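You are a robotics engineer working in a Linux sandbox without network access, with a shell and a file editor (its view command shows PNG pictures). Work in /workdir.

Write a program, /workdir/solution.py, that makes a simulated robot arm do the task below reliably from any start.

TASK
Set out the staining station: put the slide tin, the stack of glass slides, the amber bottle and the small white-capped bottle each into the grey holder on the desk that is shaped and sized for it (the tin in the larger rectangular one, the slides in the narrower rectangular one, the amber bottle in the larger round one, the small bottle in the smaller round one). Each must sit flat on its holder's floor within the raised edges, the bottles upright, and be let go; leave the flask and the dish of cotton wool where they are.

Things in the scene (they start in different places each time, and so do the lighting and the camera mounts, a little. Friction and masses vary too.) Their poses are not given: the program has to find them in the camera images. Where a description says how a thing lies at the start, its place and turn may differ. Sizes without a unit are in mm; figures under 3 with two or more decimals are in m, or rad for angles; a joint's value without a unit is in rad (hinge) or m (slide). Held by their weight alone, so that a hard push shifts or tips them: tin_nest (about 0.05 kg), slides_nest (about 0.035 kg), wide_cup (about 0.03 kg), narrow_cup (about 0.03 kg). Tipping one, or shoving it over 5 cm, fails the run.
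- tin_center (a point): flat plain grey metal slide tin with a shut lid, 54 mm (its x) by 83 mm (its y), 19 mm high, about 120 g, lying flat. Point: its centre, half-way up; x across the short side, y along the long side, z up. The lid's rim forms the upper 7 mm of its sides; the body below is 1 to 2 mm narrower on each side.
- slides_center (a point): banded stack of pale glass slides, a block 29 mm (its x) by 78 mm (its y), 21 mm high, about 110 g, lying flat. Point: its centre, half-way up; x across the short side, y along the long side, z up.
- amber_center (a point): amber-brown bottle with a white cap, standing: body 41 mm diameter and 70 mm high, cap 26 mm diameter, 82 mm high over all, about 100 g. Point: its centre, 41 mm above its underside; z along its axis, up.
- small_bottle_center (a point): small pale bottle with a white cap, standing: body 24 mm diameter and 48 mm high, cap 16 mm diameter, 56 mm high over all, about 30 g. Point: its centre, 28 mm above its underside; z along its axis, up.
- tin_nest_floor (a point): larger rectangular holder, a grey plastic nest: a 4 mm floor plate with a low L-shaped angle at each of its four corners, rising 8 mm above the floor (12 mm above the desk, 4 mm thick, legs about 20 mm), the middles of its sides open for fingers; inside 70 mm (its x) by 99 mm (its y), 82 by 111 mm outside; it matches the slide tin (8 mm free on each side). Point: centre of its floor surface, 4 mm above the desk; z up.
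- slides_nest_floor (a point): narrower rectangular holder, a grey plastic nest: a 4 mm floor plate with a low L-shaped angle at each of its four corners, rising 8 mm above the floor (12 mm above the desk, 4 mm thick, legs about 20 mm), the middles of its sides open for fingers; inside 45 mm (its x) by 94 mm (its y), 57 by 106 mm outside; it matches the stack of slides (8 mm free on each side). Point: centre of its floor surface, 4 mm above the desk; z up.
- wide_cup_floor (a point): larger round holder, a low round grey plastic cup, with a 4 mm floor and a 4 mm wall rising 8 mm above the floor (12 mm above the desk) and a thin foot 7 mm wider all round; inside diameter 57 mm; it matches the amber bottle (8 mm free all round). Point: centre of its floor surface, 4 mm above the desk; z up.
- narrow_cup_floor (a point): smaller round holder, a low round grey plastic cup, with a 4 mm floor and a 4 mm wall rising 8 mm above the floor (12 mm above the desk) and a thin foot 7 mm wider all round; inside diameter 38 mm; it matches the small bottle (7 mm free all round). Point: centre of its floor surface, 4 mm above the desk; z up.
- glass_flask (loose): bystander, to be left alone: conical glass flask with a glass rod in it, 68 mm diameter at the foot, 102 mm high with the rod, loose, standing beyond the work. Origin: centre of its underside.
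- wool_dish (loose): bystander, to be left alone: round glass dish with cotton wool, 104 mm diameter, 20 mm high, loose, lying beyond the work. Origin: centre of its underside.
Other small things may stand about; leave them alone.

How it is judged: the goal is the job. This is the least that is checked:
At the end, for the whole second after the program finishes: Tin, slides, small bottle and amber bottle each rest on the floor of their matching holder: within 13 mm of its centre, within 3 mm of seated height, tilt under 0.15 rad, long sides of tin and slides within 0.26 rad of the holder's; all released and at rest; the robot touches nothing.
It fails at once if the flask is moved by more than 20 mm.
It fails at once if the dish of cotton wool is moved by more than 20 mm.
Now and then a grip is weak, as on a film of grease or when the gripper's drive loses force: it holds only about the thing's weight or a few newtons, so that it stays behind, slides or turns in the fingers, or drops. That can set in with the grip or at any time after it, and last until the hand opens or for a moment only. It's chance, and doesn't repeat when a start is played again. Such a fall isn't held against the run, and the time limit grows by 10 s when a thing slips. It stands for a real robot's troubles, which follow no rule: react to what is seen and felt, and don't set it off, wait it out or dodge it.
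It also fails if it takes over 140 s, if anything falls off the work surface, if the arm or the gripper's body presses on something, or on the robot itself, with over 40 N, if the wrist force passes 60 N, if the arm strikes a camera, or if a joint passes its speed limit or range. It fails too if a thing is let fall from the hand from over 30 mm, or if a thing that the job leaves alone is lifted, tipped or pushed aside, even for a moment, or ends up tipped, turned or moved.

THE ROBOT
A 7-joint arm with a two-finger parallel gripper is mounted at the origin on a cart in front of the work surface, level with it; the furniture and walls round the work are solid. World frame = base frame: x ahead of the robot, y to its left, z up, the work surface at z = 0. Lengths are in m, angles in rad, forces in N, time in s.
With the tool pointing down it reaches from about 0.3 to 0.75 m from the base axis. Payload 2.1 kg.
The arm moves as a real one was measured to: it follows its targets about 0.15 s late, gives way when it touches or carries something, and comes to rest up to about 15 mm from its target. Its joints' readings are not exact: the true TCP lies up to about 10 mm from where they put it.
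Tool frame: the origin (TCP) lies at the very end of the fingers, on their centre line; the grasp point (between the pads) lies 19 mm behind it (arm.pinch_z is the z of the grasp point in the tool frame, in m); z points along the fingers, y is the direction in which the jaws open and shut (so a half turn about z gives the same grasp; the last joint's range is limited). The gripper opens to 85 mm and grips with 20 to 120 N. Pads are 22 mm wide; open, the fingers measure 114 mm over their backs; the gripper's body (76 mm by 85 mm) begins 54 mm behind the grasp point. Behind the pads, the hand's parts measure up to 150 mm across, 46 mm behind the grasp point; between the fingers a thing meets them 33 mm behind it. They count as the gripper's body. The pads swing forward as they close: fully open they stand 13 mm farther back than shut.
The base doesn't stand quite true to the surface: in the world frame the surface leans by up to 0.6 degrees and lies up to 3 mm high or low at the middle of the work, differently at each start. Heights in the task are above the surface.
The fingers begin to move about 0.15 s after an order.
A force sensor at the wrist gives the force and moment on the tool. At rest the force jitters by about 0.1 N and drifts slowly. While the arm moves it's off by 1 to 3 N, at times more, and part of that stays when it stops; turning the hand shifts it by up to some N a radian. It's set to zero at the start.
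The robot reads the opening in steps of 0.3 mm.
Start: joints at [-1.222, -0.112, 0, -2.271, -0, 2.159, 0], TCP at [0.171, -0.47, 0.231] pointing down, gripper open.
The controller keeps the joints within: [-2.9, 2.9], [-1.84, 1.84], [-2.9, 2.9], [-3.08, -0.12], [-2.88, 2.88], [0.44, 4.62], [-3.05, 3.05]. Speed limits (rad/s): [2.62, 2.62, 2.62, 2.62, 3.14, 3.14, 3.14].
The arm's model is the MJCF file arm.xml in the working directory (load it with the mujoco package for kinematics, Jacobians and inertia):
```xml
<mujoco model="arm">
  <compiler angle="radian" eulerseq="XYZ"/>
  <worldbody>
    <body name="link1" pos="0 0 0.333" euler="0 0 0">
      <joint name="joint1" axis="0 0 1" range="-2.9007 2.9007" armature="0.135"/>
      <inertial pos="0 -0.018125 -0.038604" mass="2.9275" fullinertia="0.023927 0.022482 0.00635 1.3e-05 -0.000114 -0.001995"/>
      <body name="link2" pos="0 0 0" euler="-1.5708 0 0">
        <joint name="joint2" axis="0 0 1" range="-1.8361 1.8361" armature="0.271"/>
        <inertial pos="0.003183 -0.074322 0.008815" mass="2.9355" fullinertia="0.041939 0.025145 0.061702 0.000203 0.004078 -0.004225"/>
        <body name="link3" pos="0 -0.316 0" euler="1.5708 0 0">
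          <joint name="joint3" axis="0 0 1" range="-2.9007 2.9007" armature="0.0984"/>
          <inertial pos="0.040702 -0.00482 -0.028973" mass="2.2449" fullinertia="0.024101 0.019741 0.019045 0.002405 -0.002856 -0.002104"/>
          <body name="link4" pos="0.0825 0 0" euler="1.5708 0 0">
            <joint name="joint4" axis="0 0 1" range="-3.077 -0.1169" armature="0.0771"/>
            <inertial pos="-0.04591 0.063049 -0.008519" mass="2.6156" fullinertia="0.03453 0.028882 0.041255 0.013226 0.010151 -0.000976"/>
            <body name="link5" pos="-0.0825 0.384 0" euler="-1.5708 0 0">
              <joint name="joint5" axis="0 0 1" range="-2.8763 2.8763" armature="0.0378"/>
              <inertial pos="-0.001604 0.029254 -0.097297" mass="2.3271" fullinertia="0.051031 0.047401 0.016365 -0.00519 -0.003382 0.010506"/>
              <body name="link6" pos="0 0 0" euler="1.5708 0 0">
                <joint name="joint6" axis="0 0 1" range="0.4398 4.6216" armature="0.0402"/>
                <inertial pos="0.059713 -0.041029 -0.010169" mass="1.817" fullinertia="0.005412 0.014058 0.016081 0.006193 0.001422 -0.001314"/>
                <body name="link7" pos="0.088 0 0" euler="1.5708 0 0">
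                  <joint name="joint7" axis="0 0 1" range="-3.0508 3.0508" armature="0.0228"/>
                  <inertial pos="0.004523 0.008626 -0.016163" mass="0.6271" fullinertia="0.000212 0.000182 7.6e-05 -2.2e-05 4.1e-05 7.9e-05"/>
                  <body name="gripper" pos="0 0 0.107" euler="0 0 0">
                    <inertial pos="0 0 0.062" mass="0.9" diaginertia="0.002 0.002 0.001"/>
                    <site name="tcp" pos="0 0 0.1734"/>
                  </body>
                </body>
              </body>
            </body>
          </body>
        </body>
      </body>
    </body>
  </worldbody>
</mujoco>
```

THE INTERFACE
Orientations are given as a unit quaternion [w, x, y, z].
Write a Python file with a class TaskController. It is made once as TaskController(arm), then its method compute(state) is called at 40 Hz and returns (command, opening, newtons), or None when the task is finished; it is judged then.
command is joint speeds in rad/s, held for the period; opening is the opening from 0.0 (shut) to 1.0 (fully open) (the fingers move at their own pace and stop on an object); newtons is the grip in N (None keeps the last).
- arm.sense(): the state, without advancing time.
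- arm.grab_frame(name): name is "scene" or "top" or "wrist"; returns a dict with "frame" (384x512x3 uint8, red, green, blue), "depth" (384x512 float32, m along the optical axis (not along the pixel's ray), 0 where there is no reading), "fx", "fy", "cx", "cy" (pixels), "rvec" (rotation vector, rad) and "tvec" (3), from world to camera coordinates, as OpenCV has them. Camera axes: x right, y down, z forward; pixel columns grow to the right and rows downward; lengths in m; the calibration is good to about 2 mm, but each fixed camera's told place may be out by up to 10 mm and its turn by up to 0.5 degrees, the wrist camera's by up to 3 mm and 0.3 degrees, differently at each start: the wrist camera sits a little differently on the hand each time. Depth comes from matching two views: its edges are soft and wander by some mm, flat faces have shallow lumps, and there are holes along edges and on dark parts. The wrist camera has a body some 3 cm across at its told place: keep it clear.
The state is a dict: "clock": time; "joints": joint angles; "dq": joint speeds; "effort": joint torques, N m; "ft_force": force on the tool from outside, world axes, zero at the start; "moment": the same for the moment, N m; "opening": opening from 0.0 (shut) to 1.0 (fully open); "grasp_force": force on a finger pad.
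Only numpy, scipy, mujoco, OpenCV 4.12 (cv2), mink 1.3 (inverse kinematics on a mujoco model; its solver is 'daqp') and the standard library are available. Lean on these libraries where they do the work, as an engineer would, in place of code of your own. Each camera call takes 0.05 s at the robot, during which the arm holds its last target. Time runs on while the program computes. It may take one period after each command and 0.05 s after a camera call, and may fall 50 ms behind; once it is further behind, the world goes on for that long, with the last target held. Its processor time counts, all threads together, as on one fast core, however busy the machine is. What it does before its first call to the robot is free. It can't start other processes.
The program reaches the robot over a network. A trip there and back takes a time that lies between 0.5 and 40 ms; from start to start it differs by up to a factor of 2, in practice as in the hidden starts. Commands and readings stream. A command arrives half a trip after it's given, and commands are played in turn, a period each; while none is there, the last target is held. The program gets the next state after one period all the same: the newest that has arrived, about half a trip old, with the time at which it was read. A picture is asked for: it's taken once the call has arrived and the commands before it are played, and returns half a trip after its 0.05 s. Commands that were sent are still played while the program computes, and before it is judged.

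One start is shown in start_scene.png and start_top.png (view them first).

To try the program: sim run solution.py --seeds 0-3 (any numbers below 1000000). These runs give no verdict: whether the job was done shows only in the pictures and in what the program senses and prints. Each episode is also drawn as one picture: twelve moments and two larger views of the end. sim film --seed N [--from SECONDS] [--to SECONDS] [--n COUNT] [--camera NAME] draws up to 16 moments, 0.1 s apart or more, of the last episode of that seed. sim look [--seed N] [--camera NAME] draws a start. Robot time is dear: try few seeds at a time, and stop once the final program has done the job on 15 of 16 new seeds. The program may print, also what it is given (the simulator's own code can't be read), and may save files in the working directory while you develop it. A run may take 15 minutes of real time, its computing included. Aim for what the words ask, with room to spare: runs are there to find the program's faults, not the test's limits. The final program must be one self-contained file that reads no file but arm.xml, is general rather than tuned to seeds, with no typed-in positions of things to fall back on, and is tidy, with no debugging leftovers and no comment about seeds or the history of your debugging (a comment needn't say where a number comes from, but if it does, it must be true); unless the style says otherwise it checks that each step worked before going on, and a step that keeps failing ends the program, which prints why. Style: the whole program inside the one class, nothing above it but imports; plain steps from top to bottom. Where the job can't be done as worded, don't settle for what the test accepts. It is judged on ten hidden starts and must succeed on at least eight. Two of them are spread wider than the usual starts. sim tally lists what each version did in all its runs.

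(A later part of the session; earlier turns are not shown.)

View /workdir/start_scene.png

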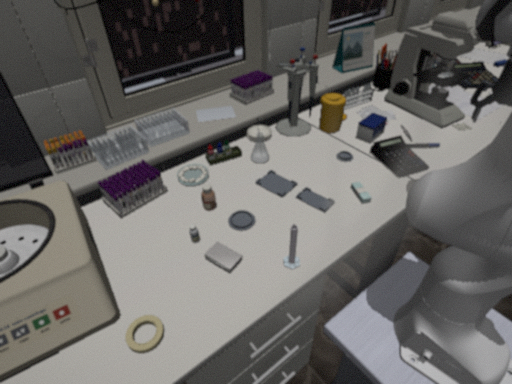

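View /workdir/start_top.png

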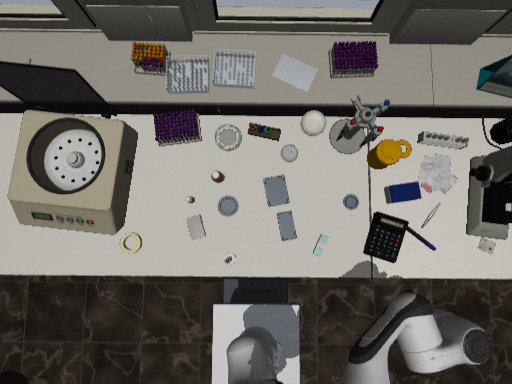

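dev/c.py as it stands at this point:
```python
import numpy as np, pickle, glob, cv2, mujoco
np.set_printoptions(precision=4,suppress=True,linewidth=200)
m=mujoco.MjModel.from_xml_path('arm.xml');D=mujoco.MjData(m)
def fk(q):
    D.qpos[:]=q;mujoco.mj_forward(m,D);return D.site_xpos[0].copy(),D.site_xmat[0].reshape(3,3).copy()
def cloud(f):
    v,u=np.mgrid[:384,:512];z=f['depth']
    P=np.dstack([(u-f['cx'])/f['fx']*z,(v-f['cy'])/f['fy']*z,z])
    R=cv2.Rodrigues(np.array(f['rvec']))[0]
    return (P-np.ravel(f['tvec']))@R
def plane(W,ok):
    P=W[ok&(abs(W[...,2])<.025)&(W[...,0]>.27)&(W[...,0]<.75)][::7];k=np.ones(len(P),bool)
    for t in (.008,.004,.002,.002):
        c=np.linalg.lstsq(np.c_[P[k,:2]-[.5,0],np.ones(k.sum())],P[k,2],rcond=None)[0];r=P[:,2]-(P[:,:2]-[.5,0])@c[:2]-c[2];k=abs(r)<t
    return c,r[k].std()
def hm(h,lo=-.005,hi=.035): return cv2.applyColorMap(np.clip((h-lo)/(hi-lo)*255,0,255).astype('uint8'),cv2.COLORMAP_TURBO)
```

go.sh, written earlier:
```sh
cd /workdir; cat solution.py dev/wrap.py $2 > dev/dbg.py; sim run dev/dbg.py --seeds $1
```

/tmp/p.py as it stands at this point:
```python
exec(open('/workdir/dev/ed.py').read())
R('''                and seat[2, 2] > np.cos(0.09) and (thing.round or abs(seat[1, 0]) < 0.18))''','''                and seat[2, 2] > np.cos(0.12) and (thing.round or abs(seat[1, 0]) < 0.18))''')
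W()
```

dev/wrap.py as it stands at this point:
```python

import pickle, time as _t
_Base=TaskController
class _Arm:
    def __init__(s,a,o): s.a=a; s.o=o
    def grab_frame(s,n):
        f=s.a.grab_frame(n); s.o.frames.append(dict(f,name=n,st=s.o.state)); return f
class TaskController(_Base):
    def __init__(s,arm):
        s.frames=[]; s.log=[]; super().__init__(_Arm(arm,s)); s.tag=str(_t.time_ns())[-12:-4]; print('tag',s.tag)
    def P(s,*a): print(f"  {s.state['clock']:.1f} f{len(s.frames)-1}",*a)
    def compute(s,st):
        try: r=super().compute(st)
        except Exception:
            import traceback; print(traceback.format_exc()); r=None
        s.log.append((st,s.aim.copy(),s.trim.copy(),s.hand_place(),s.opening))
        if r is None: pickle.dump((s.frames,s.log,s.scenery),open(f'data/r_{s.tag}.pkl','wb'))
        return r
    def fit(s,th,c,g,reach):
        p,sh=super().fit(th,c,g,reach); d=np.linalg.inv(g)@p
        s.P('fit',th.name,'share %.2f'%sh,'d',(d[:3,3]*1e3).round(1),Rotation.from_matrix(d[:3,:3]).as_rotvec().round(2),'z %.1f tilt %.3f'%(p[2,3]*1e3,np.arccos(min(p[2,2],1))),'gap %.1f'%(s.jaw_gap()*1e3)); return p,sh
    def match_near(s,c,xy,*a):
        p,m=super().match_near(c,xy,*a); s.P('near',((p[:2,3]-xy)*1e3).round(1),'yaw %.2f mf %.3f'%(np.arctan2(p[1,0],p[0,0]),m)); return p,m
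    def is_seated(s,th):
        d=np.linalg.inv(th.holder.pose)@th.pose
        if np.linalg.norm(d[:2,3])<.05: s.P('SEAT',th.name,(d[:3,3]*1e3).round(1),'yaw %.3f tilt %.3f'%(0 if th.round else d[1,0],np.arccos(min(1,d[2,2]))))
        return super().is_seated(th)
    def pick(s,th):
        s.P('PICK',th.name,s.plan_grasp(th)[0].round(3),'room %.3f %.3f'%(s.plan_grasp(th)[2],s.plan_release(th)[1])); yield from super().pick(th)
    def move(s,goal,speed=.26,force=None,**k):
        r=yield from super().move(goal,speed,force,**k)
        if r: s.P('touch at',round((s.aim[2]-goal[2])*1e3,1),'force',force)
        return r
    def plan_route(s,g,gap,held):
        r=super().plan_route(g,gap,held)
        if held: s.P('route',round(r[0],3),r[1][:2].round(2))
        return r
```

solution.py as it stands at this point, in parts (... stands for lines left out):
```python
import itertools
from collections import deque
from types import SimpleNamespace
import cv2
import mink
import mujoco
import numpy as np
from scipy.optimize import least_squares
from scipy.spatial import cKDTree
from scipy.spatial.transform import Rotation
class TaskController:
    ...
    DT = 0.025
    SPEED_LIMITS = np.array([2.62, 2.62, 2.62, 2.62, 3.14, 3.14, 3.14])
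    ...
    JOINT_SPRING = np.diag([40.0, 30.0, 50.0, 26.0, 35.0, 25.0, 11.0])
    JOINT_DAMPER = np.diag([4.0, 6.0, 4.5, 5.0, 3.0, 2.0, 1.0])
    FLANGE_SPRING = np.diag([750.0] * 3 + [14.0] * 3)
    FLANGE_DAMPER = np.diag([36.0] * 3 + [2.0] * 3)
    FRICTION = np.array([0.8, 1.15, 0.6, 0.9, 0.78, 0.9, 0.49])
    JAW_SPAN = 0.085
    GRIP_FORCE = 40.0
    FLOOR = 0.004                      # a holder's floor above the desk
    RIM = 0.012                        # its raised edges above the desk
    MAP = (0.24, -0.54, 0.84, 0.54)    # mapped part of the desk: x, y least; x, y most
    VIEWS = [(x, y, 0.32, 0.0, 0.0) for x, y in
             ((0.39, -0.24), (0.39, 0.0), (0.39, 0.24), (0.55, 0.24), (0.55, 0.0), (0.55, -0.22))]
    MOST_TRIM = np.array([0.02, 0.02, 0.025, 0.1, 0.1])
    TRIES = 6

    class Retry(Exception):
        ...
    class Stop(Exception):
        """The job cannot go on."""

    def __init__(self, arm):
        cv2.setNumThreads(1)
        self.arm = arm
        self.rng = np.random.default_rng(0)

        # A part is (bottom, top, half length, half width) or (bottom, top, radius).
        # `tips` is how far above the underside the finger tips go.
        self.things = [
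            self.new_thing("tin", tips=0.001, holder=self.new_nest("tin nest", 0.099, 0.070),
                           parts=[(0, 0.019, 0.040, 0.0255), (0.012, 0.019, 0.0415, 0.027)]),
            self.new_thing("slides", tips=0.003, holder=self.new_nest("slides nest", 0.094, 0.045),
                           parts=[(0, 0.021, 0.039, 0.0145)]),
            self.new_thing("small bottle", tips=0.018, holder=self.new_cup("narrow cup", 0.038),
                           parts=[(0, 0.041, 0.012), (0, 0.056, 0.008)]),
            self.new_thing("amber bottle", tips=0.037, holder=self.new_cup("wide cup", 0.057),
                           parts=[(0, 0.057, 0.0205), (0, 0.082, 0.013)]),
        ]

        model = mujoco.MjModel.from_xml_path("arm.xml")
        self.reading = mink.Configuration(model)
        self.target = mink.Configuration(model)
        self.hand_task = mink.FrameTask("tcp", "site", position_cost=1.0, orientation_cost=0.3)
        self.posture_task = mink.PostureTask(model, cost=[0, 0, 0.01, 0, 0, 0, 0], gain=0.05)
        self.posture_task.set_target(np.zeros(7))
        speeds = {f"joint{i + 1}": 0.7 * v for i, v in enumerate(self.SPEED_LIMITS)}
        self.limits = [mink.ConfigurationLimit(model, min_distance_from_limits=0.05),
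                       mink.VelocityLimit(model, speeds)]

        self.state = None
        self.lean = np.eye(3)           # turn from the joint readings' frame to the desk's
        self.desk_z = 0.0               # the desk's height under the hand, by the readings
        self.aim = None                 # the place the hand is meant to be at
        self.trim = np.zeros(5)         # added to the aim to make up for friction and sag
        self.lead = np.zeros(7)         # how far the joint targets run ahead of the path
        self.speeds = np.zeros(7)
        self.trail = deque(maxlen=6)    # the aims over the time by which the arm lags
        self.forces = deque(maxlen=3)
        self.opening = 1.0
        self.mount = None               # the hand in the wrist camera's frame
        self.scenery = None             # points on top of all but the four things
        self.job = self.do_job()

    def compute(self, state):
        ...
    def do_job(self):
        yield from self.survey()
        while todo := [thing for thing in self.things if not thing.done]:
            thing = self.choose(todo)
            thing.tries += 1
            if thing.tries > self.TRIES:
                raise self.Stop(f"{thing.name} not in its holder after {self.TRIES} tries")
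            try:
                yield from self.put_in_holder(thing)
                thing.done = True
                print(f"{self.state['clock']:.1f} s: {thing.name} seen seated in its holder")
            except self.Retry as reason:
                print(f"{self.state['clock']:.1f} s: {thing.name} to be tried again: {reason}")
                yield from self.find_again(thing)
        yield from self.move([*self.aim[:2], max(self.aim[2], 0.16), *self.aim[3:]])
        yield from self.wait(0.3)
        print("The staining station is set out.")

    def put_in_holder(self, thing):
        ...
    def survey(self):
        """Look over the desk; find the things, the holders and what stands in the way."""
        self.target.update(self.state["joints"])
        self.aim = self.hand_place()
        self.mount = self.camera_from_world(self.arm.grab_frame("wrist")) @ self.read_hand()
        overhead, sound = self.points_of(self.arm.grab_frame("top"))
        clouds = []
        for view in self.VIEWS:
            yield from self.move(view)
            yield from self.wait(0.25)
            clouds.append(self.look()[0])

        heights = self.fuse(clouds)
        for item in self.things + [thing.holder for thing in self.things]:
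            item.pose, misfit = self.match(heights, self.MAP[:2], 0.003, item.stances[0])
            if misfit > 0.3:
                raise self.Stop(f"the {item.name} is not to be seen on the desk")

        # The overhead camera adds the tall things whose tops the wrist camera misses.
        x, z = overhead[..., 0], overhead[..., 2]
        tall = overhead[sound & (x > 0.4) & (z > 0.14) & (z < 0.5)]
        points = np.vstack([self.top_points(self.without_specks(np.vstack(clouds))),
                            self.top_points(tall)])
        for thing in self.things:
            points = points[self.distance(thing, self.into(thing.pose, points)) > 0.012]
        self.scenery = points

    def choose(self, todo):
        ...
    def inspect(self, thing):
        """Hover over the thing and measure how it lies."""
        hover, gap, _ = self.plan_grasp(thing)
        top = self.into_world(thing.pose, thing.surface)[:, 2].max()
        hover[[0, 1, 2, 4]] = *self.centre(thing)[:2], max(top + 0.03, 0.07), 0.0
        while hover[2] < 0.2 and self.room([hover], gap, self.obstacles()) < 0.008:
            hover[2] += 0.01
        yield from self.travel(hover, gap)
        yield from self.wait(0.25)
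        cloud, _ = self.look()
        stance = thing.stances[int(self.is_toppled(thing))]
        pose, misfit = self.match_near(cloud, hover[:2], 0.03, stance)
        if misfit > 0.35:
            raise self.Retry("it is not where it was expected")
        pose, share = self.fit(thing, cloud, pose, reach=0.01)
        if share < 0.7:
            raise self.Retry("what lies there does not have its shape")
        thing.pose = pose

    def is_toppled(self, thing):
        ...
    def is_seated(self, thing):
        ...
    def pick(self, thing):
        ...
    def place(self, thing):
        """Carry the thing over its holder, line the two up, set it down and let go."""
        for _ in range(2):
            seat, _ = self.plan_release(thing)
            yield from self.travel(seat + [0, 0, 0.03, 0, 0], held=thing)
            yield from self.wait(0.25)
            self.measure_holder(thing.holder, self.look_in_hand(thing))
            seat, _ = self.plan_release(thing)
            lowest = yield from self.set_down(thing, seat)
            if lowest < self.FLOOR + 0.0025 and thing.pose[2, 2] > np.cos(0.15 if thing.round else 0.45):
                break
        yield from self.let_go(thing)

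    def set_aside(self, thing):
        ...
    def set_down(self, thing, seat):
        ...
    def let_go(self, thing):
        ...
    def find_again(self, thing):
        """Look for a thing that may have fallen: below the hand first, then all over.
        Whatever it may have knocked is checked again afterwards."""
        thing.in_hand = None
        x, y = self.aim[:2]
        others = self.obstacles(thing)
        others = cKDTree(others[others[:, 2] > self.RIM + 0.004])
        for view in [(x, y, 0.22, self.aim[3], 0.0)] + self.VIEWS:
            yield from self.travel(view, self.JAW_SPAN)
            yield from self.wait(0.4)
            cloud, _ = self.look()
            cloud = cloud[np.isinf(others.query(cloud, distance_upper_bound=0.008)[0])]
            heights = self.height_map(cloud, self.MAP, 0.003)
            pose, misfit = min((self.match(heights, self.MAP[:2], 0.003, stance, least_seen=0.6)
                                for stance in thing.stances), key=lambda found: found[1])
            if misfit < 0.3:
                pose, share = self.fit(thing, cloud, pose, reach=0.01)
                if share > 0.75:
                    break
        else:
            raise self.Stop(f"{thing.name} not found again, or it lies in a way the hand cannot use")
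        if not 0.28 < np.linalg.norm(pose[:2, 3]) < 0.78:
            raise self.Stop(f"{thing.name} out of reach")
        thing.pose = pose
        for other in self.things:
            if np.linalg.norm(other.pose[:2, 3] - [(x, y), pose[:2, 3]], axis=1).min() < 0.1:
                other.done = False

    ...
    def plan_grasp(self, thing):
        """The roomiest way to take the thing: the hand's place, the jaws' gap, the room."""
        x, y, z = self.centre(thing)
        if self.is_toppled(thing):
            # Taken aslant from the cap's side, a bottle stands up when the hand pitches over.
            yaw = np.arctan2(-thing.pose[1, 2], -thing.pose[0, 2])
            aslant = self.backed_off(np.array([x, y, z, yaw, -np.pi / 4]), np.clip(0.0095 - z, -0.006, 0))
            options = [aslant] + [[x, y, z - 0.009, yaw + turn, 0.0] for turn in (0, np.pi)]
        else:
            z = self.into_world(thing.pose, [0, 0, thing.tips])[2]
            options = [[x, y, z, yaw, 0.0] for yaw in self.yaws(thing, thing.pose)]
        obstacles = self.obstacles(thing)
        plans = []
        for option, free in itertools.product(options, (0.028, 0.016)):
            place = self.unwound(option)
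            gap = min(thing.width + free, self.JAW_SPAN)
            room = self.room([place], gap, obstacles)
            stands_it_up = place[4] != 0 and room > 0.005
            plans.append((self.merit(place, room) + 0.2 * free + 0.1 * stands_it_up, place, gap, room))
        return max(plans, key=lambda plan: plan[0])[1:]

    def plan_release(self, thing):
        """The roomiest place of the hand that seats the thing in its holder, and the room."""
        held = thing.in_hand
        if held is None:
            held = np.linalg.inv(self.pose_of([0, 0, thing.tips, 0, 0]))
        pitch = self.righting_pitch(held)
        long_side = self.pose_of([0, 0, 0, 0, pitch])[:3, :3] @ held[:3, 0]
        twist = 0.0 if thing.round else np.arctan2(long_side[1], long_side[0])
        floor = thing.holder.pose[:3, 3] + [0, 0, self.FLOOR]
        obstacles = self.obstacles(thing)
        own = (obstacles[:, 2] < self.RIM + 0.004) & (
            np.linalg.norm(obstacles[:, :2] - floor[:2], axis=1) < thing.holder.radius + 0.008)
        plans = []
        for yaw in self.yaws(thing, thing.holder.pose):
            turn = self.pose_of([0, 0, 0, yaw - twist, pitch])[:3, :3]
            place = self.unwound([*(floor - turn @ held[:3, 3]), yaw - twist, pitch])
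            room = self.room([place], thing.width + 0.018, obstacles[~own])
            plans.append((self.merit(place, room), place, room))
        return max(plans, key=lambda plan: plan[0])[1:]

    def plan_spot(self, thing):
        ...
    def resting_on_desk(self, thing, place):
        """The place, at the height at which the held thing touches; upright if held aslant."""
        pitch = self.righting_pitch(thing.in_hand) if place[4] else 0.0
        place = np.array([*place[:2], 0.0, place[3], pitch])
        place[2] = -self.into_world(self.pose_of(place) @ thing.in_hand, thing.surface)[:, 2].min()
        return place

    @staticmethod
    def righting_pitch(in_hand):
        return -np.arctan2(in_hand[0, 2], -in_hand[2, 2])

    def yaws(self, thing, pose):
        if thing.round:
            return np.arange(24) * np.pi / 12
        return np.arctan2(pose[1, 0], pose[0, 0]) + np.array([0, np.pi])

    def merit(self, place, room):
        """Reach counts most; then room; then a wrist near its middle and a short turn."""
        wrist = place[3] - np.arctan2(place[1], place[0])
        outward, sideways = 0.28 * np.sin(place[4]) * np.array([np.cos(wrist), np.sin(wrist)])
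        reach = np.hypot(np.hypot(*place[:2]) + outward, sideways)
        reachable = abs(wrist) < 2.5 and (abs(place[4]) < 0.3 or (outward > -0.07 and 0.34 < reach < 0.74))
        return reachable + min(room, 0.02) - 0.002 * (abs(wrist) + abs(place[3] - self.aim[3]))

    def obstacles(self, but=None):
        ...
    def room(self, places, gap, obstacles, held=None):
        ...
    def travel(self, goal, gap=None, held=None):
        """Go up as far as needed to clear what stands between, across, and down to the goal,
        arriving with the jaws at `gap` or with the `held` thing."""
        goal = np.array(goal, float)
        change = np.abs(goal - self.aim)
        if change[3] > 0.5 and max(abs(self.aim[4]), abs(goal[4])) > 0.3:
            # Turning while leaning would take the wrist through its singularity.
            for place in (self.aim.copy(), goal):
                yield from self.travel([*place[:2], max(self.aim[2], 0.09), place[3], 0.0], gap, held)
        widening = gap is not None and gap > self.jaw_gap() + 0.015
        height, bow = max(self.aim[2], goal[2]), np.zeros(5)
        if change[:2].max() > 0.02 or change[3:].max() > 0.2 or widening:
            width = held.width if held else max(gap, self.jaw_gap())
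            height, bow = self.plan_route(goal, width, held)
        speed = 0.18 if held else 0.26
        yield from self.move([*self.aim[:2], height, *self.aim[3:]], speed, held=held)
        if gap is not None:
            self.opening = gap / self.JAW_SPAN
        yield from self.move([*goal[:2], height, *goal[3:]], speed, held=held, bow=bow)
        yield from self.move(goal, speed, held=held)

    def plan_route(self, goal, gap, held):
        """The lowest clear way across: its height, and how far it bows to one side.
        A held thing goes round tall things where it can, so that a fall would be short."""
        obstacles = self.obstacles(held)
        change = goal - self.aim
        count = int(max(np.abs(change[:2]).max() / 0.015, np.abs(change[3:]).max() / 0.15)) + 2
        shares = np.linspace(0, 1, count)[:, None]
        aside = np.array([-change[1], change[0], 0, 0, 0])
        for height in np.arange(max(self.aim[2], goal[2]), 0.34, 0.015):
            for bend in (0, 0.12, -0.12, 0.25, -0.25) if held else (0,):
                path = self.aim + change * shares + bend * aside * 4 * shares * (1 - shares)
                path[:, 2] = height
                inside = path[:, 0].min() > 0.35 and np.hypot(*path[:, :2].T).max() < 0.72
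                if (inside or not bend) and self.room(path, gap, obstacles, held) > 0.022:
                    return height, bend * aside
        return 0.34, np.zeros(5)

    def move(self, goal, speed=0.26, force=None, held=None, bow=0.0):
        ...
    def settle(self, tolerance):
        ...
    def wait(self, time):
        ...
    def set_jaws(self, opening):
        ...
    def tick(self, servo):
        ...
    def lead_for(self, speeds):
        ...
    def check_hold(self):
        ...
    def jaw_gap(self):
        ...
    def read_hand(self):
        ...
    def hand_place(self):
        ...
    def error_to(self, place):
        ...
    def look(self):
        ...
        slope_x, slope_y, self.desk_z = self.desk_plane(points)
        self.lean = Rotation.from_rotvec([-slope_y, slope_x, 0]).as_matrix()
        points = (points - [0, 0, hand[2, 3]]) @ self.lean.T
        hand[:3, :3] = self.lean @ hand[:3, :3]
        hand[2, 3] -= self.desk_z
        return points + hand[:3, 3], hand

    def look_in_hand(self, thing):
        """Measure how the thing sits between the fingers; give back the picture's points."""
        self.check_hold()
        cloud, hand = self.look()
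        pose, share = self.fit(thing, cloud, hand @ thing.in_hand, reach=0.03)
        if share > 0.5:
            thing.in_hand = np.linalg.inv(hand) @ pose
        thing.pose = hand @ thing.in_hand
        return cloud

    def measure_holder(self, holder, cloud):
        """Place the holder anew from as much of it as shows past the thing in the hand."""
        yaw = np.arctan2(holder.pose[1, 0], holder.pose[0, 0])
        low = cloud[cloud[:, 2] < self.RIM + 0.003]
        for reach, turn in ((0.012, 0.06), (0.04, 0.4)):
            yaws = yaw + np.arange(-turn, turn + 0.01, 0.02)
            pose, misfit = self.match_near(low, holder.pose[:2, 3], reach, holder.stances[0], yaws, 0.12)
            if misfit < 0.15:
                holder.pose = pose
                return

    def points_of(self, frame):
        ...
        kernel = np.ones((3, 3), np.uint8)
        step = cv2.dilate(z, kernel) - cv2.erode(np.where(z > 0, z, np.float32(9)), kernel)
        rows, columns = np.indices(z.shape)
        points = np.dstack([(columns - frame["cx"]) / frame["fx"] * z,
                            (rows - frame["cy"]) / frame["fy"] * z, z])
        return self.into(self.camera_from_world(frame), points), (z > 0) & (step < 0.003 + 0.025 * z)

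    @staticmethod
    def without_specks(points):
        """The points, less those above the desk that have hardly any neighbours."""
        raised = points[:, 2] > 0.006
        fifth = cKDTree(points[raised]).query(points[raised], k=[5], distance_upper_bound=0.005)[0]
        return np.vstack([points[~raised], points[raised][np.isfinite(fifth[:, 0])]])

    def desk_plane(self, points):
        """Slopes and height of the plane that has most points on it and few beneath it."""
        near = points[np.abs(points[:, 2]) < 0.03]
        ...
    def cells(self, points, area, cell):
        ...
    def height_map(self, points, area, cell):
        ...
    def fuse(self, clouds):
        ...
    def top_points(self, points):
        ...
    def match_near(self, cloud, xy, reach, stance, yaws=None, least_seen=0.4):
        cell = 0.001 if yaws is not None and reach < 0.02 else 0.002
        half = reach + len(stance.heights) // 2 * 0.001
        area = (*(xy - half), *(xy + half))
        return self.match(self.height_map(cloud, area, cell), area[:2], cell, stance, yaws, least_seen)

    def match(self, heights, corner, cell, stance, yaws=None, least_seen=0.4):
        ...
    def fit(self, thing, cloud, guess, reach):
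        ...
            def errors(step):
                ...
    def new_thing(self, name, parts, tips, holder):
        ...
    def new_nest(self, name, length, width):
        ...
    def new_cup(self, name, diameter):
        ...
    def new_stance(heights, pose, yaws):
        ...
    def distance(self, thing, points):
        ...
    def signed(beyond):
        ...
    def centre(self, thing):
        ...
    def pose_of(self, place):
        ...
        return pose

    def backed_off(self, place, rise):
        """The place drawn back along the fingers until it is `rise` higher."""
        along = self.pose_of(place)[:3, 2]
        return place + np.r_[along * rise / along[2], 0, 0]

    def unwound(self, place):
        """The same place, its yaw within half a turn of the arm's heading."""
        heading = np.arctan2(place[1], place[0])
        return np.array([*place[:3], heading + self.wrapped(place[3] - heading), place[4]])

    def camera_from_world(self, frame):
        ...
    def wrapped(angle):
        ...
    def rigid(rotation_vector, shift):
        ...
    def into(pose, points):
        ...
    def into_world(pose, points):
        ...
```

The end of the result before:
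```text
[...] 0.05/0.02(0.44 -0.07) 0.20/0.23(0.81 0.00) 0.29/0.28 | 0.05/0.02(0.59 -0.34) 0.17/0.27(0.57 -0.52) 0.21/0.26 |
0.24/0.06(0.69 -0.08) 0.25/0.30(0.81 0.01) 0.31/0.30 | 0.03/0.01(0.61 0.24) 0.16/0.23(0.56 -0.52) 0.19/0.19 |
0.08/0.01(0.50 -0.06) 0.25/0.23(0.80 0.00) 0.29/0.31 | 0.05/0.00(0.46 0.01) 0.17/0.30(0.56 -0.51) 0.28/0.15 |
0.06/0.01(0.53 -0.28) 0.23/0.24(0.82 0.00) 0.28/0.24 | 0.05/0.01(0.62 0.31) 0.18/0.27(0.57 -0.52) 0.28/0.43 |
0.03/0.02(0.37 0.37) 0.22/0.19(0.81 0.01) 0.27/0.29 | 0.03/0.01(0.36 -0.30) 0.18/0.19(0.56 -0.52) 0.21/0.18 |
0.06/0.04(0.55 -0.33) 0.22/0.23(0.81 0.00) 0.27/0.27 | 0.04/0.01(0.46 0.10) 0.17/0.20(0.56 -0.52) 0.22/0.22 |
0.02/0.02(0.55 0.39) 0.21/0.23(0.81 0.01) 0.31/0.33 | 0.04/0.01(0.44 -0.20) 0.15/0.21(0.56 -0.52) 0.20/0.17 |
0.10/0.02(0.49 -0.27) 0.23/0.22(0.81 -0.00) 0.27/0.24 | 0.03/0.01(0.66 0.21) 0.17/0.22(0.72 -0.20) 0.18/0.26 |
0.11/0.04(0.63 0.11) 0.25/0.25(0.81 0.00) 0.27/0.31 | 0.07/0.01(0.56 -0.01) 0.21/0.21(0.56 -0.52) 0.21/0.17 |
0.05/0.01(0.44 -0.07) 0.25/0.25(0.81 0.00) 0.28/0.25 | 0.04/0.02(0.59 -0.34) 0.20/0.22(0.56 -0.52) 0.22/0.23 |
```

```bash
cd /workdir; cat > /tmp/p.py <<'E'
exec(open('/workdir/dev/ed.py').read())
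R("MAP = (0.24, -0.54, 0.84, 0.54)    #","MAP = (0.18, -0.60, 0.86, 0.60)    #")
R("        # A part is (bottom, top, half length, half width) or (bottom, top, radius).\n",
  "        # A part is (bottom, top, half length, half width) or (bottom, top, radius), sized\n        # as it shows in the depth pictures.\n")
R("(0, 0.021, 0.039, 0.0145)","(0, 0.021, 0.0385, 0.0136)")
B("            item.pose, misfit = self.match(heights","\n        # The overhead","            item.pose = self.locate(item, heights, clouds)\n")
R('''    def look_in_hand(self''','''    def locate(self, item, heights, clouds):
        """Where the item is: the best match in the fused map that a single view bears out."""
        stance, heights, found = item.stances[0], heights.copy(), []
        for _ in range(4):
            pose, _ = self.match(heights, self.MAP[:2], 0.003, stance)
            misfit = min(self.match_near(cloud, pose[:2, 3], 0.012, 0.002, stance,
                                         [self.yaw_of(pose)], least_seen=0.6)[1] for cloud in clouds)
            found.append((misfit, pose))
            if misfit < 0.12:
                break
            row, column = np.round((pose[:2, 3] - self.MAP[:2]) / 0.003).astype(int)
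            heights[row - 10:row + 11, column - 10:column + 11] = 0
        misfit, pose = min(found, key=lambda candidate: candidate[0])
        if misfit > 0.25:
            raise self.Stop(f"{item.name} not to be seen on the desk")
        return pose

    def look_in_hand(self''')
B("    def match_near","        half = reach",'''    def match_near(self, cloud, xy, reach, cell, stance, yaws=None, least_seen=0.4):
''')
R("hover[:2], 0.03, stance)","hover[:2], 0.03, 0.002, stance)")
B("        yaw = np.arctan2(holder.pose[1, 0]","            if misfit < 0.15",'''        low = cloud[cloud[:, 2] < self.RIM + 0.003]
        for reach, cell, turn in ((0.014, 0.001, 0.08), (0.04, 0.002, 0.4)):
            yaws = self.yaw_of(holder.pose) + np.arange(-turn, turn + 0.01, 0.02)
            pose, misfit = self.match_near(low, holder.pose[:2, 3], reach, cell, holder.stances[0],
                                           yaws, least_seen=0.12)
''')
R("return np.arctan2(pose[1, 0], pose[0, 0]) + np.array([0, np.pi])","return self.yaw_of(pose) + np.array([0, np.pi])")
R('''    @staticmethod
    def wrapped''','''    @staticmethod
    def yaw_of(pose):
        return np.arctan2(pose[1, 0], pose[0, 0])

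    @staticmethod
    def wrapped''')
# grasp options
R('''            options = [[x, y, z, yaw, 0.0] for yaw in self.yaws(thing, thing.pose)]
''','''            shifts = [0.0] if thing.round else [0.0, -0.008, 0.008, -0.015, 0.015]
            options = [[x + shift * np.cos(yaw), y + shift * np.sin(yaw), z, yaw, 0.0]
                       for yaw in self.yaws(thing, thing.pose) for shift in shifts]
''')
R('''            plans.append((self.merit(place, room) + 0.2 * free + 0.1 * stands_it_up, place, gap, room))
''','''            off_centre = np.linalg.norm(place[:2] - [x, y])
            merit = self.merit(place, room) + 0.2 * free + 0.1 * stands_it_up - 1.1 * off_centre
            plans.append((merit, place, gap, room))
''')
R("return reachable + min(room, 0.02) - 0.002 * (abs(wrist) + abs(place[3] - self.aim[3]))",
  "turns = abs(wrist) + abs(place[3] - self.aim[3])\n        return reachable + min(room, 0.02) + 5 * min(room, 0.004) - 0.002 * turns")
# keep yaw over the holder
R("def plan_release(self, thing):","def plan_release(self, thing, most_turn=np.inf):")
R("            plans.append((self.merit(place, room), place, room))","            too_far = abs(place[3] - self.aim[3]) > most_turn\n            plans.append((self.merit(place, room) - 2 * too_far, place, room))")
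R('''look_in_hand(thing))
            seat, _ = self.plan_release(thing)''','''look_in_hand(thing))
            seat, _ = self.plan_release(thing, most_turn=0.2 if thing.round else np.pi / 2)''')
# routes
B("        widening = gap","    def move(",'''        widening = gap is not None and gap > self.jaw_gap() + 0.015
        level, bow = max(self.aim[2], goal[2]), np.zeros(5)
        if change[:2].max() > 0.02 or change[3:].max() > 0.2 or widening:
            width = held.width if held else max(gap, self.jaw_gap())
            level, bow = self.plan_route(goal, width, held)
        speed = 0.18 if held else 0.26
        yield from self.move(self.at_least(self.aim, level), speed, held=held)
        if gap is not None:
            self.opening = gap / self.JAW_SPAN
        yield from self.move(self.at_least(goal, level), speed, held=held, bow=bow)
        yield from self.move(goal, speed, held=held)

    def plan_route(self, goal, gap, held):
        """The lowest clear way across: the level it keeps above, and its bow to one side.
        A held thing goes round tall things where it can, so that a fall would be short."""
        obstacles = self.obstacles(held)
        change = goal - self.aim
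        count = int(max(np.abs(change[:2]).max() / 0.015, np.abs(change[3:]).max() / 0.15)) + 2
        shares = np.linspace(0, 1, count)[:, None]
        aside = np.array([-change[1], change[0], 0, 0, 0])
        for level in np.arange(max(self.aim[2], goal[2]) if held else goal[2], 0.34, 0.015):
            for bend in (0, 0.12, -0.12, 0.25, -0.25) if held else (0,):
                path = np.linspace(self.at_least(self.aim, level), self.at_least(goal, level), count)
                path += bend * aside * 4 * shares * (1 - shares)
                inside = path[:, 0].min() > 0.35 and np.hypot(*path[:, :2].T).max() < 0.72
                if (inside or not bend) and self.room(path, gap, obstacles, held) > 0.022:
                    return level, bend * aside
        return 0.34, np.zeros(5)

''')
R('''    def unwound(self''','''    @staticmethod
    def at_least(place, height):
        return np.array([*place[:2], max(place[2], height), *place[3:]])

    def unwound(self''')
R("self.move([*self.aim[:2], max(self.aim[2], 0.16), *self.aim[3:]])","self.move(self.at_least(self.aim, 0.16))")
R('''        for view in [(x, y, 0.22, self.aim[3], 0.0)] + self.VIEWS:
''','''        yield from self.move(self.at_least(self.aim, 0.12))
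        in_reach = min(1.0, 0.66 / np.hypot(x, y))
        for view in [(x * in_reach, y * in_reach, 0.22, self.aim[3], 0.0)] + self.VIEWS:
''')
R("# added to the aim to make up for friction and sag","# added to the aim to take out the error that is left")
W()
E
python /tmp/p.py; sed -i 's/def match_near(s,c,xy,\*a):/def match_near(s,c,xy,*a,**k):/; s/super().match_near(c,xy,\*a); s.P(\(.*\)); return p,m/super().match_near(c,xy,*a,**k)\n        if s.scenery is not None: s.P(\1)\n        return p,m/' dev/wrap.py
cat > dev/off4.py <<'E'
import sys,time;sys.path.insert(0,'.')
from c import *
from solution import TaskController as T
class A:
    def grab_frame(s,n): return s.f
a=A();t=T(a)
def L(f): a.f=f;t.state=f['st'];return t.look()
mn=t.match_near;rec=[]
def f(*a,**k): r=mn(*a,**k);rec.append(r[1]);return r
t.match_near=f
for fn in sorted(glob.glob('data/r_*')):
    fr=pickle.load(open(fn,'rb'))[0]
    t.state=fr[0]['st'];t.mount=t.camera_from_world(fr[0])@t.read_hand()
    cl=[L(f)[0] for f in fr[2:8]];H=t.fuse(cl);o=[];t0=time.time()
    for it in t.things+[x.holder for x in t.things]:
        rec.clear();p=t.locate(it,H,cl);o.append('%.2f(%d)'%(min(rec),len(rec)/6))
    print(*o,round(time.time()-t0,1))
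E
python dev/off4.py
cat > dev/drop.py <<'E'
    def let_go(s,th):
        yield from super().let_go(th)
    def place(s,th):
        if getattr(th,'was',0): yield from super().place(th); return
        th.was=1; rng=np.random.default_rng(); seat,_=s.plan_release(th); a=rng.uniform(0,6.28)
        seat+=[.016*np.cos(a),.016*np.sin(a),.016,rng.uniform(-.4,.4),0]
        yield from s.travel(seat,held=th); yield from s.wait(.3); yield from s.set_jaws(min(1,(th.width+.03)/.085)); yield from s.wait(.3); raise s.Retry('DROPPED ON RIM ON PURPOSE')
E
bash dev/go.sh 20,21 dev/drop.py > data/o2.txt;  grep -v -E "drawn|route" data/o2.txt
```

```text
0.01(1) 0.03(1) 0.02(1) 0.02(1) 0.07(1) 0.05(1) 0.07(1) 0.06(1) 0.5
0.01(1) 0.02(1) 0.01(1) 0.02(1) 0.06(1) 0.09(1) 0.05(1) 0.05(1) 0.5
0.02(1) 0.04(1) 0.02(1) 0.01(1) 0.05(1) 0.04(1) 0.06(1) 0.05(1) 0.5
0.01(1) 0.03(1) 0.02(1) 0.02(1) 0.07(1) 0.05(1) 0.06(1) 0.05(1) 0.5
0.01(1) 0.03(1) 0.01(1) 0.02(1) 0.08(1) 0.05(1) 0.07(1) 0.05(1) 0.5
0.01(1) 0.05(1) 0.07(1) 0.01(1) 0.06(1) 0.07(1) 0.04(1) 0.03(1) 0.5
0.01(1) 0.02(1) 0.01(1) 0.00(1) 0.06(1) 0.05(1) 0.05(1) 0.04(1) 0.5
0.01(1) 0.02(1) 0.01(1) 0.01(1) 0.05(1) 0.04(1) 0.06(1) 0.05(1) 0.5
0.01(1) 0.03(1) 0.02(1) 0.02(1) 0.06(1) 0.04(1) 0.05(1) 0.04(1) 0.5
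0.02(1) 0.03(1) 0.04(1) 0.01(1) 0.06(1) 0.03(1) 0.05(1) 0.05(1) 0.5
0.02(1) 0.03(1) 0.02(1) 0.01(1) 0.03(1) 0.06(1) 0.05(1) 0.05(1) 0.5
0.02(1) 0.03(1) 0.03(1) 0.01(1) 0.07(1) 0.12(1) 0.06(1) 0.04(1) 0.5
0.02(1) 0.02(1) 0.02(1) 0.01(1) 0.11(1) 0.05(1) 0.06(1) 0.05(1) 0.5
0.01(1) 0.02(1) 0.01(1) 0.02(1) 0.07(1) 0.05(1) 0.06(1) 0.05(1) 0.5
seed 20: stopped at 138.59 s: the program stopped with an error, or used up its computing time (138.59 s, 5.13 s of it while the program computed)
  peaks (forces smoothed over 0.04 s; joint_speed as a share of its limit): {'wrist_N': 8.49, 'joint_speed': 0.6}
  printed:
    Traceback (most recent call last):
      File "/workdir/dev/dbg.py", line 877, in compute
        if r is None: pickle.dump((s.frames,s.log,s.scenery),open(f'data/r_{s.tag}.pkl','wb'))
                      ~~~~~~~~~~~^^^^^^^^^^^^^^^^^^^^^^^^^^^^^^^^^^^^^^^^^^^^^^^^^^^^^^^^^^^^^
    OSError: [Errno 27] File too large
    tag 97109017
      12.1 f8 near [ 3. -1.] yaw 0.13 mf 0.017
      12.1 f8 fit tin share 1.00 d [-0.9  1.4  0.4] [0.   0.   0.06] z 0.4 tilt 0.002 gap 69.9
      12.1 f8 PICK tin [ 0.431 -0.108  0.001  0.192  0.   ] room 0.020 0.075
      15.1 f9 fit tin share 1.00 d [0.4 0.1 0.2] [-0.02 -0.   -0.03] z 20.5 tilt 0.004 gap 51.6
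    18.6 s: tin to be tried again: DROPPED ON RIM ON PURPOSE
      20.6 f10 fit tin share 0.99 d [0.4 1.9 4.5] [ 0.    0.   -0.04] z 4.5 tilt 0.003 gap 84.9
      22.6 f11 near [ 3. -1.] yaw 0.39 mf 0.093
      22.6 f11 fit tin share 1.00 d [-0.6  0.8  4.4] [ 0.   -0.   -0.03] z 4.4 tilt 0.004 gap 82.1
      22.6 f11 SEAT tin [16.8 -4.7  4.4] yaw 0.356 tilt 0.004
      22.6 f11 PICK tin [ 0.534 -0.322  0.005  0.364  0.   ] room 0.009 0.075
      25.7 f12 fit tin share 1.00 d [ 0.5  0.7 -0.2] [-0.03  0.    0.01] z 22.3 tilt 0.006 gap 51.6
      27.1 f13 fit tin share 1.00 d [-0.   0.4  0.1] [ 0.   -0.   -0.01] z 32.0 tilt 0.001 gap 51.6
      27.1 f13 near [6. 0.] yaw -0.02 mf 0.024
      29.1 f13 touch at 4.4 force 3.5
      29.2 f14 fit tin share 1.00 d [-0.2  0.2 -0. ] [-0.  0.  0.] z 5.1 tilt 0.005 gap 51.6
      31.2 f15 near [ 1. -1.] yaw 0.00 mf 0.095
      31.2 f15 fit tin share 1.00 d [-1.8  1.   4.4] [-0.    0.   -0.01] z 4.4 tilt 0.002 gap 82.1
      31.2 f15 SEAT tin [-0.7  0.2  4.4] yaw 0.008 tilt 0.002
    31.2 s: tin seen seated in its holder
      32.8 f16 near [ 8. -2.] yaw 2.09 mf 0.050
      32.8 f16 fit slides share 1.00 d [ 0.7  0.3 -0.7] [ 0.    0.   -0.01] z -0.7 tilt 0.003 gap 55.3
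      32.8 f16 PICK slides [ 0.418 -0.248  0.002 -1.059  0.   ] room 0.040 0.045
      35.9 f17 fit slides share 1.00 d [-0.5 -0.2  0.1] [-0.01  0.   -0.01] z 19.3 tilt 0.008 gap 27.5
    41.5 s: slides to be tried again: DROPPED ON RIM ON PURPOSE
      51.8 f22 fit slides share 0.97 d [0.  0.1 7.4] [-0.01  0.1   0.04] z 7.4 tilt 0.100 gap 84.9
      53.8 f23 near [-4. -2.] yaw 0.26 mf 0.343
      53.8 f23 fit slides share 1.00 d [-0.8  0.7  7.3] [-0.    0.1   0.03] z 7.3 tilt 0.101 gap 55.3
      53.8 f23 SEAT slides [-13.3  11.8   7.3] yaw 0.025 tilt 0.101
      53.8 f23 PICK slides [0.441 0.362 0.01  0.287 0.   ] room 0.009 0.045
      56.7 f24 fit slides share 1.00 d [ 0.2 -0.2 -0.2] [-0.  0.  0.] z 26.1 tilt 0.104 gap 27.5
      57.5 f25 fit slides share 1.00 d [ 0.1  0.6 -0. ] [-0.02 -0.    0.01] z 31.2 tilt 0.012 gap 27.5
      57.5 f25 near [-5.  3.] yaw 0.24 mf 0.022
      59.5 f25 touch at 3.0 force 3.5
      59.6 f26 fit slides share 1.00 d [-0.1  0.8  0. ] [ 0.    0.   -0.02] z 3.4 tilt 0.007 gap 27.5
      61.6 f27 near [ 2. -2.] yaw 0.26 mf 0.156
      61.6 f27 fit slides share 1.00 d [-1.   0.8  3.3] [-0.   -0.   -0.01] z 3.3 tilt 0.003 gap 55.3
      61.6 f27 SEAT slides [ 0.6 -0.5  3.3] yaw 0.010 tilt 0.003
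    61.6 s: slides seen seated in its holder
      63.8 f28 near [0. 6.] yaw 0.00 mf 0.022
      63.8 f28 fit small bottle share 0.98 d [-1.1  0.4  0.4] [ 0.04  0.03 -0.  ] z 0.4 tilt 0.052 gap 51.9
      63.8 f28 PICK small bottle [0.639 0.065 0.018 0.262 0.   ] room 0.096 0.080
      67.0 f29 fit small bottle share 0.97 d [ 1.3 -0.1 -0.2] [-0.04 -0.03 -0.  ] z 20.8 tilt 0.026 gap 21.7
    70.0 s: small bottle to be tried again: DROPPED ON RIM ON PURPOSE
      72.0 f30 fit small bottle share 0.96 d [ 1.   4.8 11.9] [0.09 0.02 0.  ] z 11.9 tilt 0.093 gap 84.9
      73.5 f31 near [0. 0.] yaw 0.00 mf 0.081
      73.5 f31 fit small bottle share 1.00 d [ 0.7  0.8 14.7] [0.05 0.01 0.  ] z 14.7 tilt 0.046 gap 51.9
      73.5 f31 SEAT small bottle [  2.3 -14.9  14.7] yaw 0.000 tilt 0.046
      73.5 f31 PICK small bottle [0.597 0.227 0.033 0.262 0.   ] room 0.018 0.080
      76.5 f32 fit small bottle share 0.98 d [  0.2  -2.4 -23.6] [-0.06 -0.01  0.  ] z 12.2 tilt 0.010 gap 16.6
    78.5 s: small bottle to be tried again: it slid in the fingers
      80.0 f33 fit small bottle share 0.98 d [-0.8  2.2 12.3] [ 0.02  0.02 -0.  ] z 12.3 tilt 0.029 gap 76.0
      81.4 f34 near [-2.  0.] yaw 0.00 mf 0.093
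      81.4 f34 fit small bottle share 0.96 d [ 2.   2.4 12.3] [0.06 0.01 0.  ] z 12.3 tilt 0.060 gap 51.9
      81.4 f34 SEAT small bottle [  2.8 -13.9  12.3] yaw 0.000 tilt 0.060
      81.4 f34 PICK small bottle [0.597 0.227 0.03  0.262 0.   ] room 0.016 0.080
      84.5 f35 fit small bottle share 0.97 d [ 0.4 -1.   0.1] [-0.07 -0.02  0.  ] z 32.0 tilt 0.011 gap 21.7
      85.2 f36 fit small bottle share 0.99 d [-0.2 -0.3 -0.1] [-0.01  0.01 -0.  ] z 33.8 tilt 0.009 gap 21.7
      85.2 f36 near [-3.  3.] yaw 0.00 mf 0.038
      87.6 f37 fit small bottle share 0.98 d [-0.1  0.  -0.2] [ 0.01  0.   -0.  ] z 4.2 tilt 0.013 gap 21.7
      89.3 f38 near [0. 0.] yaw 0.00 mf 0.048
      89.3 f38 fit small bottle share 0.98 d [-0.2  1.4  4.5] [ 0.07  0.02 -0.  ] z 4.5 tilt 0.070 gap 51.9
      89.3 f38 SEAT small bottle [-0.3  1.4  4.5] yaw 0.000 tilt 0.070
    89.3 s: small bottle seen seated in its holder
      91.5 f39 near [0. 6.] yaw 0.00 mf 0.015
      91.5 f39 fit amber bottle share 0.99 d [ 2.1 -1.3 -0.1] [-0.03 -0.02 -0.  ] z -0.1 tilt 0.041 gap 68.9
      91.5 f39 PICK amber bottle [ 0.598 -0.093  0.037  0.     0.   ] room 0.092 0.100
      94.7 f40 fit amber bottle share 1.00 d [ 1.4 -0.2  0.4] [-0.02 -0.01 -0.  ] z 20.1 tilt 0.037 gap 38.0
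    97.8 s: amber bottle to be tried again: DROPPED ON RIM ON PURPOSE
      99.8 f41 fit amber bottle share 0.98 d [-0.3  3.  -0.8] [ 0.05  0.03 -0.  ] z 20.8 tilt 1.597 gap 84.9
      101.3 f42 near [-35.5 -11. ] yaw 0.35 mf 0.009
      101.3 f42 fit amber bottle share 0.99 d [-0.2  1.5 -0.2] [ 0.04  0.03 -0.  ] z 20.7 tilt 1.598 gap 68.9
      101.3 f42 PICK amber bottle [ 0.548 -0.102  0.011  0.311  0.   ] room 0.048 0.100
      104.2 f43 fit amber bottle share 0.99 d [0.1 0.7 0.6] [-0.01 -0.   -0.  ] z 40.1 tilt 1.599 gap 38.7
      106.5 f44 fit amber bottle share 0.99 d [0.1 0.1 0.2] [ 0. -0.  0.] z 51.5 tilt 1.591 gap 38.7
      109.1 f45 fit amber bottle share 0.99 d [-0.  -0.2  0. ] [-0.01  0.    0.  ] z 20.5 tilt 1.595 gap 38.7
      114.0 f46 near [ -6.1 -41.4] yaw 1.40 mf 0.011
      114.0 f46 fit amber bottle share 0.98 d [-0.1  1.5 -0. ] [ 0.04  0.03 -0.  ] z 20.6 tilt 1.596 gap 68.9
      114.0 f46 PICK amber bottle [ 0.549 -0.126  0.014 -1.783 -0.785] room 0.039 0.100
      115.7 f47 fit amber bottle share 0.99 d [-0.4 -2.1  3.9] [-0.01  0.   -0.  ] z 20.9 tilt 1.600 gap 68.9
      118.7 f48 fit amber bottle share 0.99 d [ 0.5 -0.9 -0.4] [ 0.   -0.01 -0.  ] z 38.8 tilt 1.594 gap 38.7
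      122.6 f49 fit amber bottle share 0.99 d [-0.2 -0.2 -0.1] [-0.01  0.    0.  ] z 35.1 tilt 0.042 gap 38.7
      124.9 f49 touch at 3.7 force 3.5
      125.0 f50 fit amber bottle share 0.99 d [0.  0.1 0. ] [0.01 0.   0.  ] z 0.7 tilt 0.035 gap 38.7
      128.4 f51 near [6. 4.] yaw 0.00 mf 0.016
      128.4 f51 fit amber bottle share 0.99 d [ 0.9 -2.5 -0. ] [-0.03 -0.04  0.  ] z -0.0 tilt 0.050 gap 68.9
      128.4 f51 PICK amber bottle [ 0.556 -0.122  0.037 -1.571  0.   ] room 0.082 0.100
      131.7 f52 fit amber bottle share 1.00 d [1.1 0.6 0.5] [ 0.01 -0.01  0.  ] z 20.3 tilt 0.040 gap 38.0
      133.9 f53 fit amber bottle share 0.99 d [-0.1 -0.1  0. ] [-0.    0.01  0.  ] z 32.4 tilt 0.047 gap 38.0
      133.9 f53 near [3. 0.] yaw 0.00 mf 0.031
      135.8 f53 touch at 4.4 force 3.5
      135.9 f54 fit amber bottle share 0.99 d [ 0.   0.1 -0.3] [ 0. -0. -0.] z 5.6 tilt 0.053 gap 38.0
      137.7 f55 near [-2. -0.] yaw 0.00 mf 0.022
      137.7 f55 fit amber bottle share 0.99 d [1.4 1.6 3.9] [ 0.02 -0.03 -0.  ] z 3.9 tilt 0.038 gap 68.9
      137.7 f55 SEAT amber bottle [-0.1  0.1  3.9] yaw 0.000 tilt 0.038
    137.7 s: amber bottle seen seated in its holder
    The staining station is set out.
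seed 21: ran (78.4 s, 6.08 s of it while the program computed)
  peaks (forces smoothed over 0.04 s; joint_speed as a share of its limit): {'wrist_N': 8.93, 'joint_speed': 0.63}
  printed:
    tag 97100955
      13.1 f8 near [-9.  5.] yaw 2.49 mf 0.019
      13.1 f8 fit tin share 1.00 d [-0.1  0.   0.4] [-0.   -0.   -0.05] z 0.4 tilt 0.001 gap 82.1
      13.1 f8 PICK tin [ 0.654  0.269  0.001 -0.703  0.   ] room 0.041 0.037
      16.4 f9 fit tin share 1.00 d [ 1.1 -2.3 -0.2] [ 0.  0. -0.] z 17.7 tilt 0.006 gap 51.6
    19.5 s: tin to be tried again: DROPPED ON RIM ON PURPOSE
      21.5 f10 fit tin share 0.99 d [ 1.2 -1.9  4.3] [0.01 0.   0.02] z 4.3 tilt 0.006 gap 84.9
      23.8 f11 near [-3. -1.] yaw 2.49 mf 0.100
      23.8 f11 fit tin share 1.00 d [ 1.1 -0.9  4.4] [-0.   -0.    0.02] z 4.4 tilt 0.001 gap 82.1
      23.8 f11 SEAT tin [ 4.9 17.2  4.4] yaw -0.360 tilt 0.001
      23.8 f11 PICK tin [ 0.513  0.159  0.005 -0.63   0.   ] room 0.008 0.037
      26.8 f12 fit tin share 1.00 d [ 0.4 -1.7  1.4] [-0.08 -0.01 -0.01] z 24.2 tilt 0.082 gap 50.9
      28.2 f13 fit tin share 1.00 d [ 0.2 -0.6 -0.1] [-0.    0.    0.01] z 30.9 tilt 0.081 gap 50.9
      28.2 f13 near [-2.  1.] yaw 2.88 mf 0.022
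      30.9 f13 touch at 6.0 force 3.5
      31.1 f14 fit tin share 1.00 d [-0.1 -0.5  0. ] [ 0.   -0.   -0.02] z 7.7 tilt 0.082 gap 50.9
      32.8 f15 near [ 1. -1.] yaw 2.88 mf 0.091
      32.8 f15 fit tin share 1.00 d [ 0.9 -0.   4.3] [-0.   -0.   -0.02] z 4.3 tilt 0.002 gap 82.1
      32.8 f15 SEAT tin [-0.3  0.5  4.3] yaw -0.019 tilt 0.002
    32.8 s: tin seen seated in its holder
      34.8 f16 near [-4.  2.] yaw 0.65 mf 0.047
      34.8 f16 fit slides share 1.00 d [-0.2  0.2 -0.8] [ 0.   -0.    0.01] z -0.8 tilt 0.005 gap 55.3
      34.8 f16 PICK slides [0.491 0.047 0.002 0.661 0.   ] room 0.050 0.033
      37.9 f17 fit slides share 1.00 d [-0.3 -0.4 -0.1] [-0.   -0.    0.01] z 18.9 tilt 0.011 gap 27.5
    41.5 s: slides to be tried again: DROPPED ON RIM ON PURPOSE
      45.7 f19 fit slides share 0.98 d [ 0.9 -1.1  7.6] [ 0.01 -0.11  0.03] z 7.6 tilt 0.114 gap 84.9
      47.7 f20 near [0. 6.] yaw 2.49 mf 0.326
      47.7 f20 fit slides share 1.00 d [1.  0.6 7.7] [-0.   -0.11  0.03] z 7.7 tilt 0.111 gap 55.3
      47.7 f20 SEAT slides [  1.4 -16.1   7.7] yaw -0.357 tilt 0.111
      47.7 f20 PICK slides [ 0.526 -0.222  0.011 -0.629  0.   ] room 0.015 0.033
      50.6 f21 fit slides share 1.00 d [ 0.4 -0.2 -0.6] [ 0.01 -0.    0.01] z 26.9 tilt 0.116 gap 27.5
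      52.0 f22 fit slides share 1.00 d [0.  0.4 0. ] [-0.    0.   -0.01] z 31.9 tilt 0.005 gap 27.5
      52.0 f22 near [2. 2.] yaw 2.88 mf 0.016
      54.4 f23 fit slides share 1.00 d [-0.  -1.8  0. ] [0.01 0.   0.01] z 3.2 tilt 0.010 gap 27.5
      56.4 f24 near [ 0. -2.] yaw 2.88 mf 0.136
      56.4 f24 fit slides share 1.00 d [-0.3  0.3  3.2] [ 0.    0.   -0.01] z 3.2 tilt 0.001 gap 55.3
      56.4 f24 SEAT slides [-0.9  0.4  3.2] yaw -0.011 tilt 0.001
    56.4 s: slides seen seated in its holder
      58.5 f25 near [-6.  8.] yaw 0.00 mf 0.026
      58.5 f25 fit small bottle share 0.98 d [ 1.3 -0.7  0.1] [-0.02 -0.    0.  ] z 0.1 tilt 0.016 gap 51.9
      58.5 f25 PICK small bottle [ 0.619  0.044  0.018 -0.785  0.   ] room -0.001 0.031
    58.5 s: small bottle to be tried again: there is no room for the hand round it or its holder
      60.3 f26 fit small bottle share 1.00 d [-2.8 -1.1  0.1] [-0.06  0.03  0.  ] z 0.1 tilt 0.070 gap 84.2
      61.7 f27 near [0. 2.] yaw 0.00 mf 0.021
      61.7 f27 fit small bottle share 0.97 d [ 0.9 -2.2  0.2] [-0.04 -0.02 -0.  ] z 0.2 tilt 0.043 gap 51.9
      61.7 f27 PICK small bottle [ 0.62   0.044  0.018 -0.785  0.   ] room -0.001 0.022
    61.7 s: small bottle to be tried again: there is no room for the hand round it or its holder
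      63.5 f28 fit small bottle share 0.99 d [0.2 5.1 0.2] [ 0.08 -0.03 -0.  ] z 0.2 tilt 0.083 gap 84.2
      65.1 f29 near [ 0. -2.] yaw 0.00 mf 0.036
      65.1 f29 fit small bottle share 0.96 d [-0.7 -0.5  0.2] [-0.04 -0.01 -0.  ] z 0.2 tilt 0.044 gap 51.9
      65.1 f29 PICK small bottle [ 0.619  0.044  0.018 -0.785  0.   ] room -0.001 0.022
    65.1 s: small bottle to be tried again: there is no room for the hand round it or its holder
      66.8 f30 fit small bottle share 0.99 d [-1.8  3.1 -0.1] [ 0.04  0.03 -0.  ] z -0.1 tilt 0.050 gap 84.2
      68.3 f31 near [0. 0.] yaw 0.00 mf 0.028
      68.3 f31 fit small bottle share 0.96 d [-0.3 -1.6  0.1] [-0.04 -0.01 -0.  ] z 0.1 tilt 0.041 gap 51.9
      68.3 f31 PICK small bottle [ 0.62   0.044  0.018 -0.785  0.   ] room -0.001 0.022
    68.3 s: small bottle to be tried again: there is no room for the hand round it or its holder
      70.1 f32 fit small bottle share 0.99 d [0.9 4.2 0. ] [ 0.06 -0.05 -0.  ] z 0.0 tilt 0.074 gap 84.2
      71.7 f33 near [-2.  0.] yaw 0.00 mf 0.029
      71.7 f33 fit small bottle share 0.96 d [ 1.8 -1.9  0.1] [-0.04 -0.03 -0.  ] z 0.1 tilt 0.044 gap 51.9
      71.7 f33 PICK small bottle [ 0.62   0.044  0.018 -0.785  0.   ] room -0.001 0.022
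    71.7 s: small bottle to be tried again: there is no room for the hand round it or its holder
      73.4 f34 fit small bottle share 0.99 d [-1.4  4.7  0.1] [ 0.06  0.01 -0.  ] z 0.1 tilt 0.066 gap 84.2
      74.9 f35 near [0. 0.] yaw 0.00 mf 0.033
      74.9 f35 fit small bottle share 0.97 d [ 0.3 -1.7  0.2] [-0.02 -0.03  0.  ] z 0.2 tilt 0.034 gap 51.9
      74.9 f35 PICK small bottle [ 0.62   0.044  0.018 -0.785  0.   ] room -0.001 0.022
    74.9 s: small bottle to be tried again: there is no room for the hand round it or its holder
      76.7 f36 fit small bottle share 0.99 d [-2.1  3.7 -0.3] [ 0.04  0.03 -0.  ] z -0.3 tilt 0.046 gap 84.2
    Stopped: small bottle not in its holder after 6 tries
2 run
```

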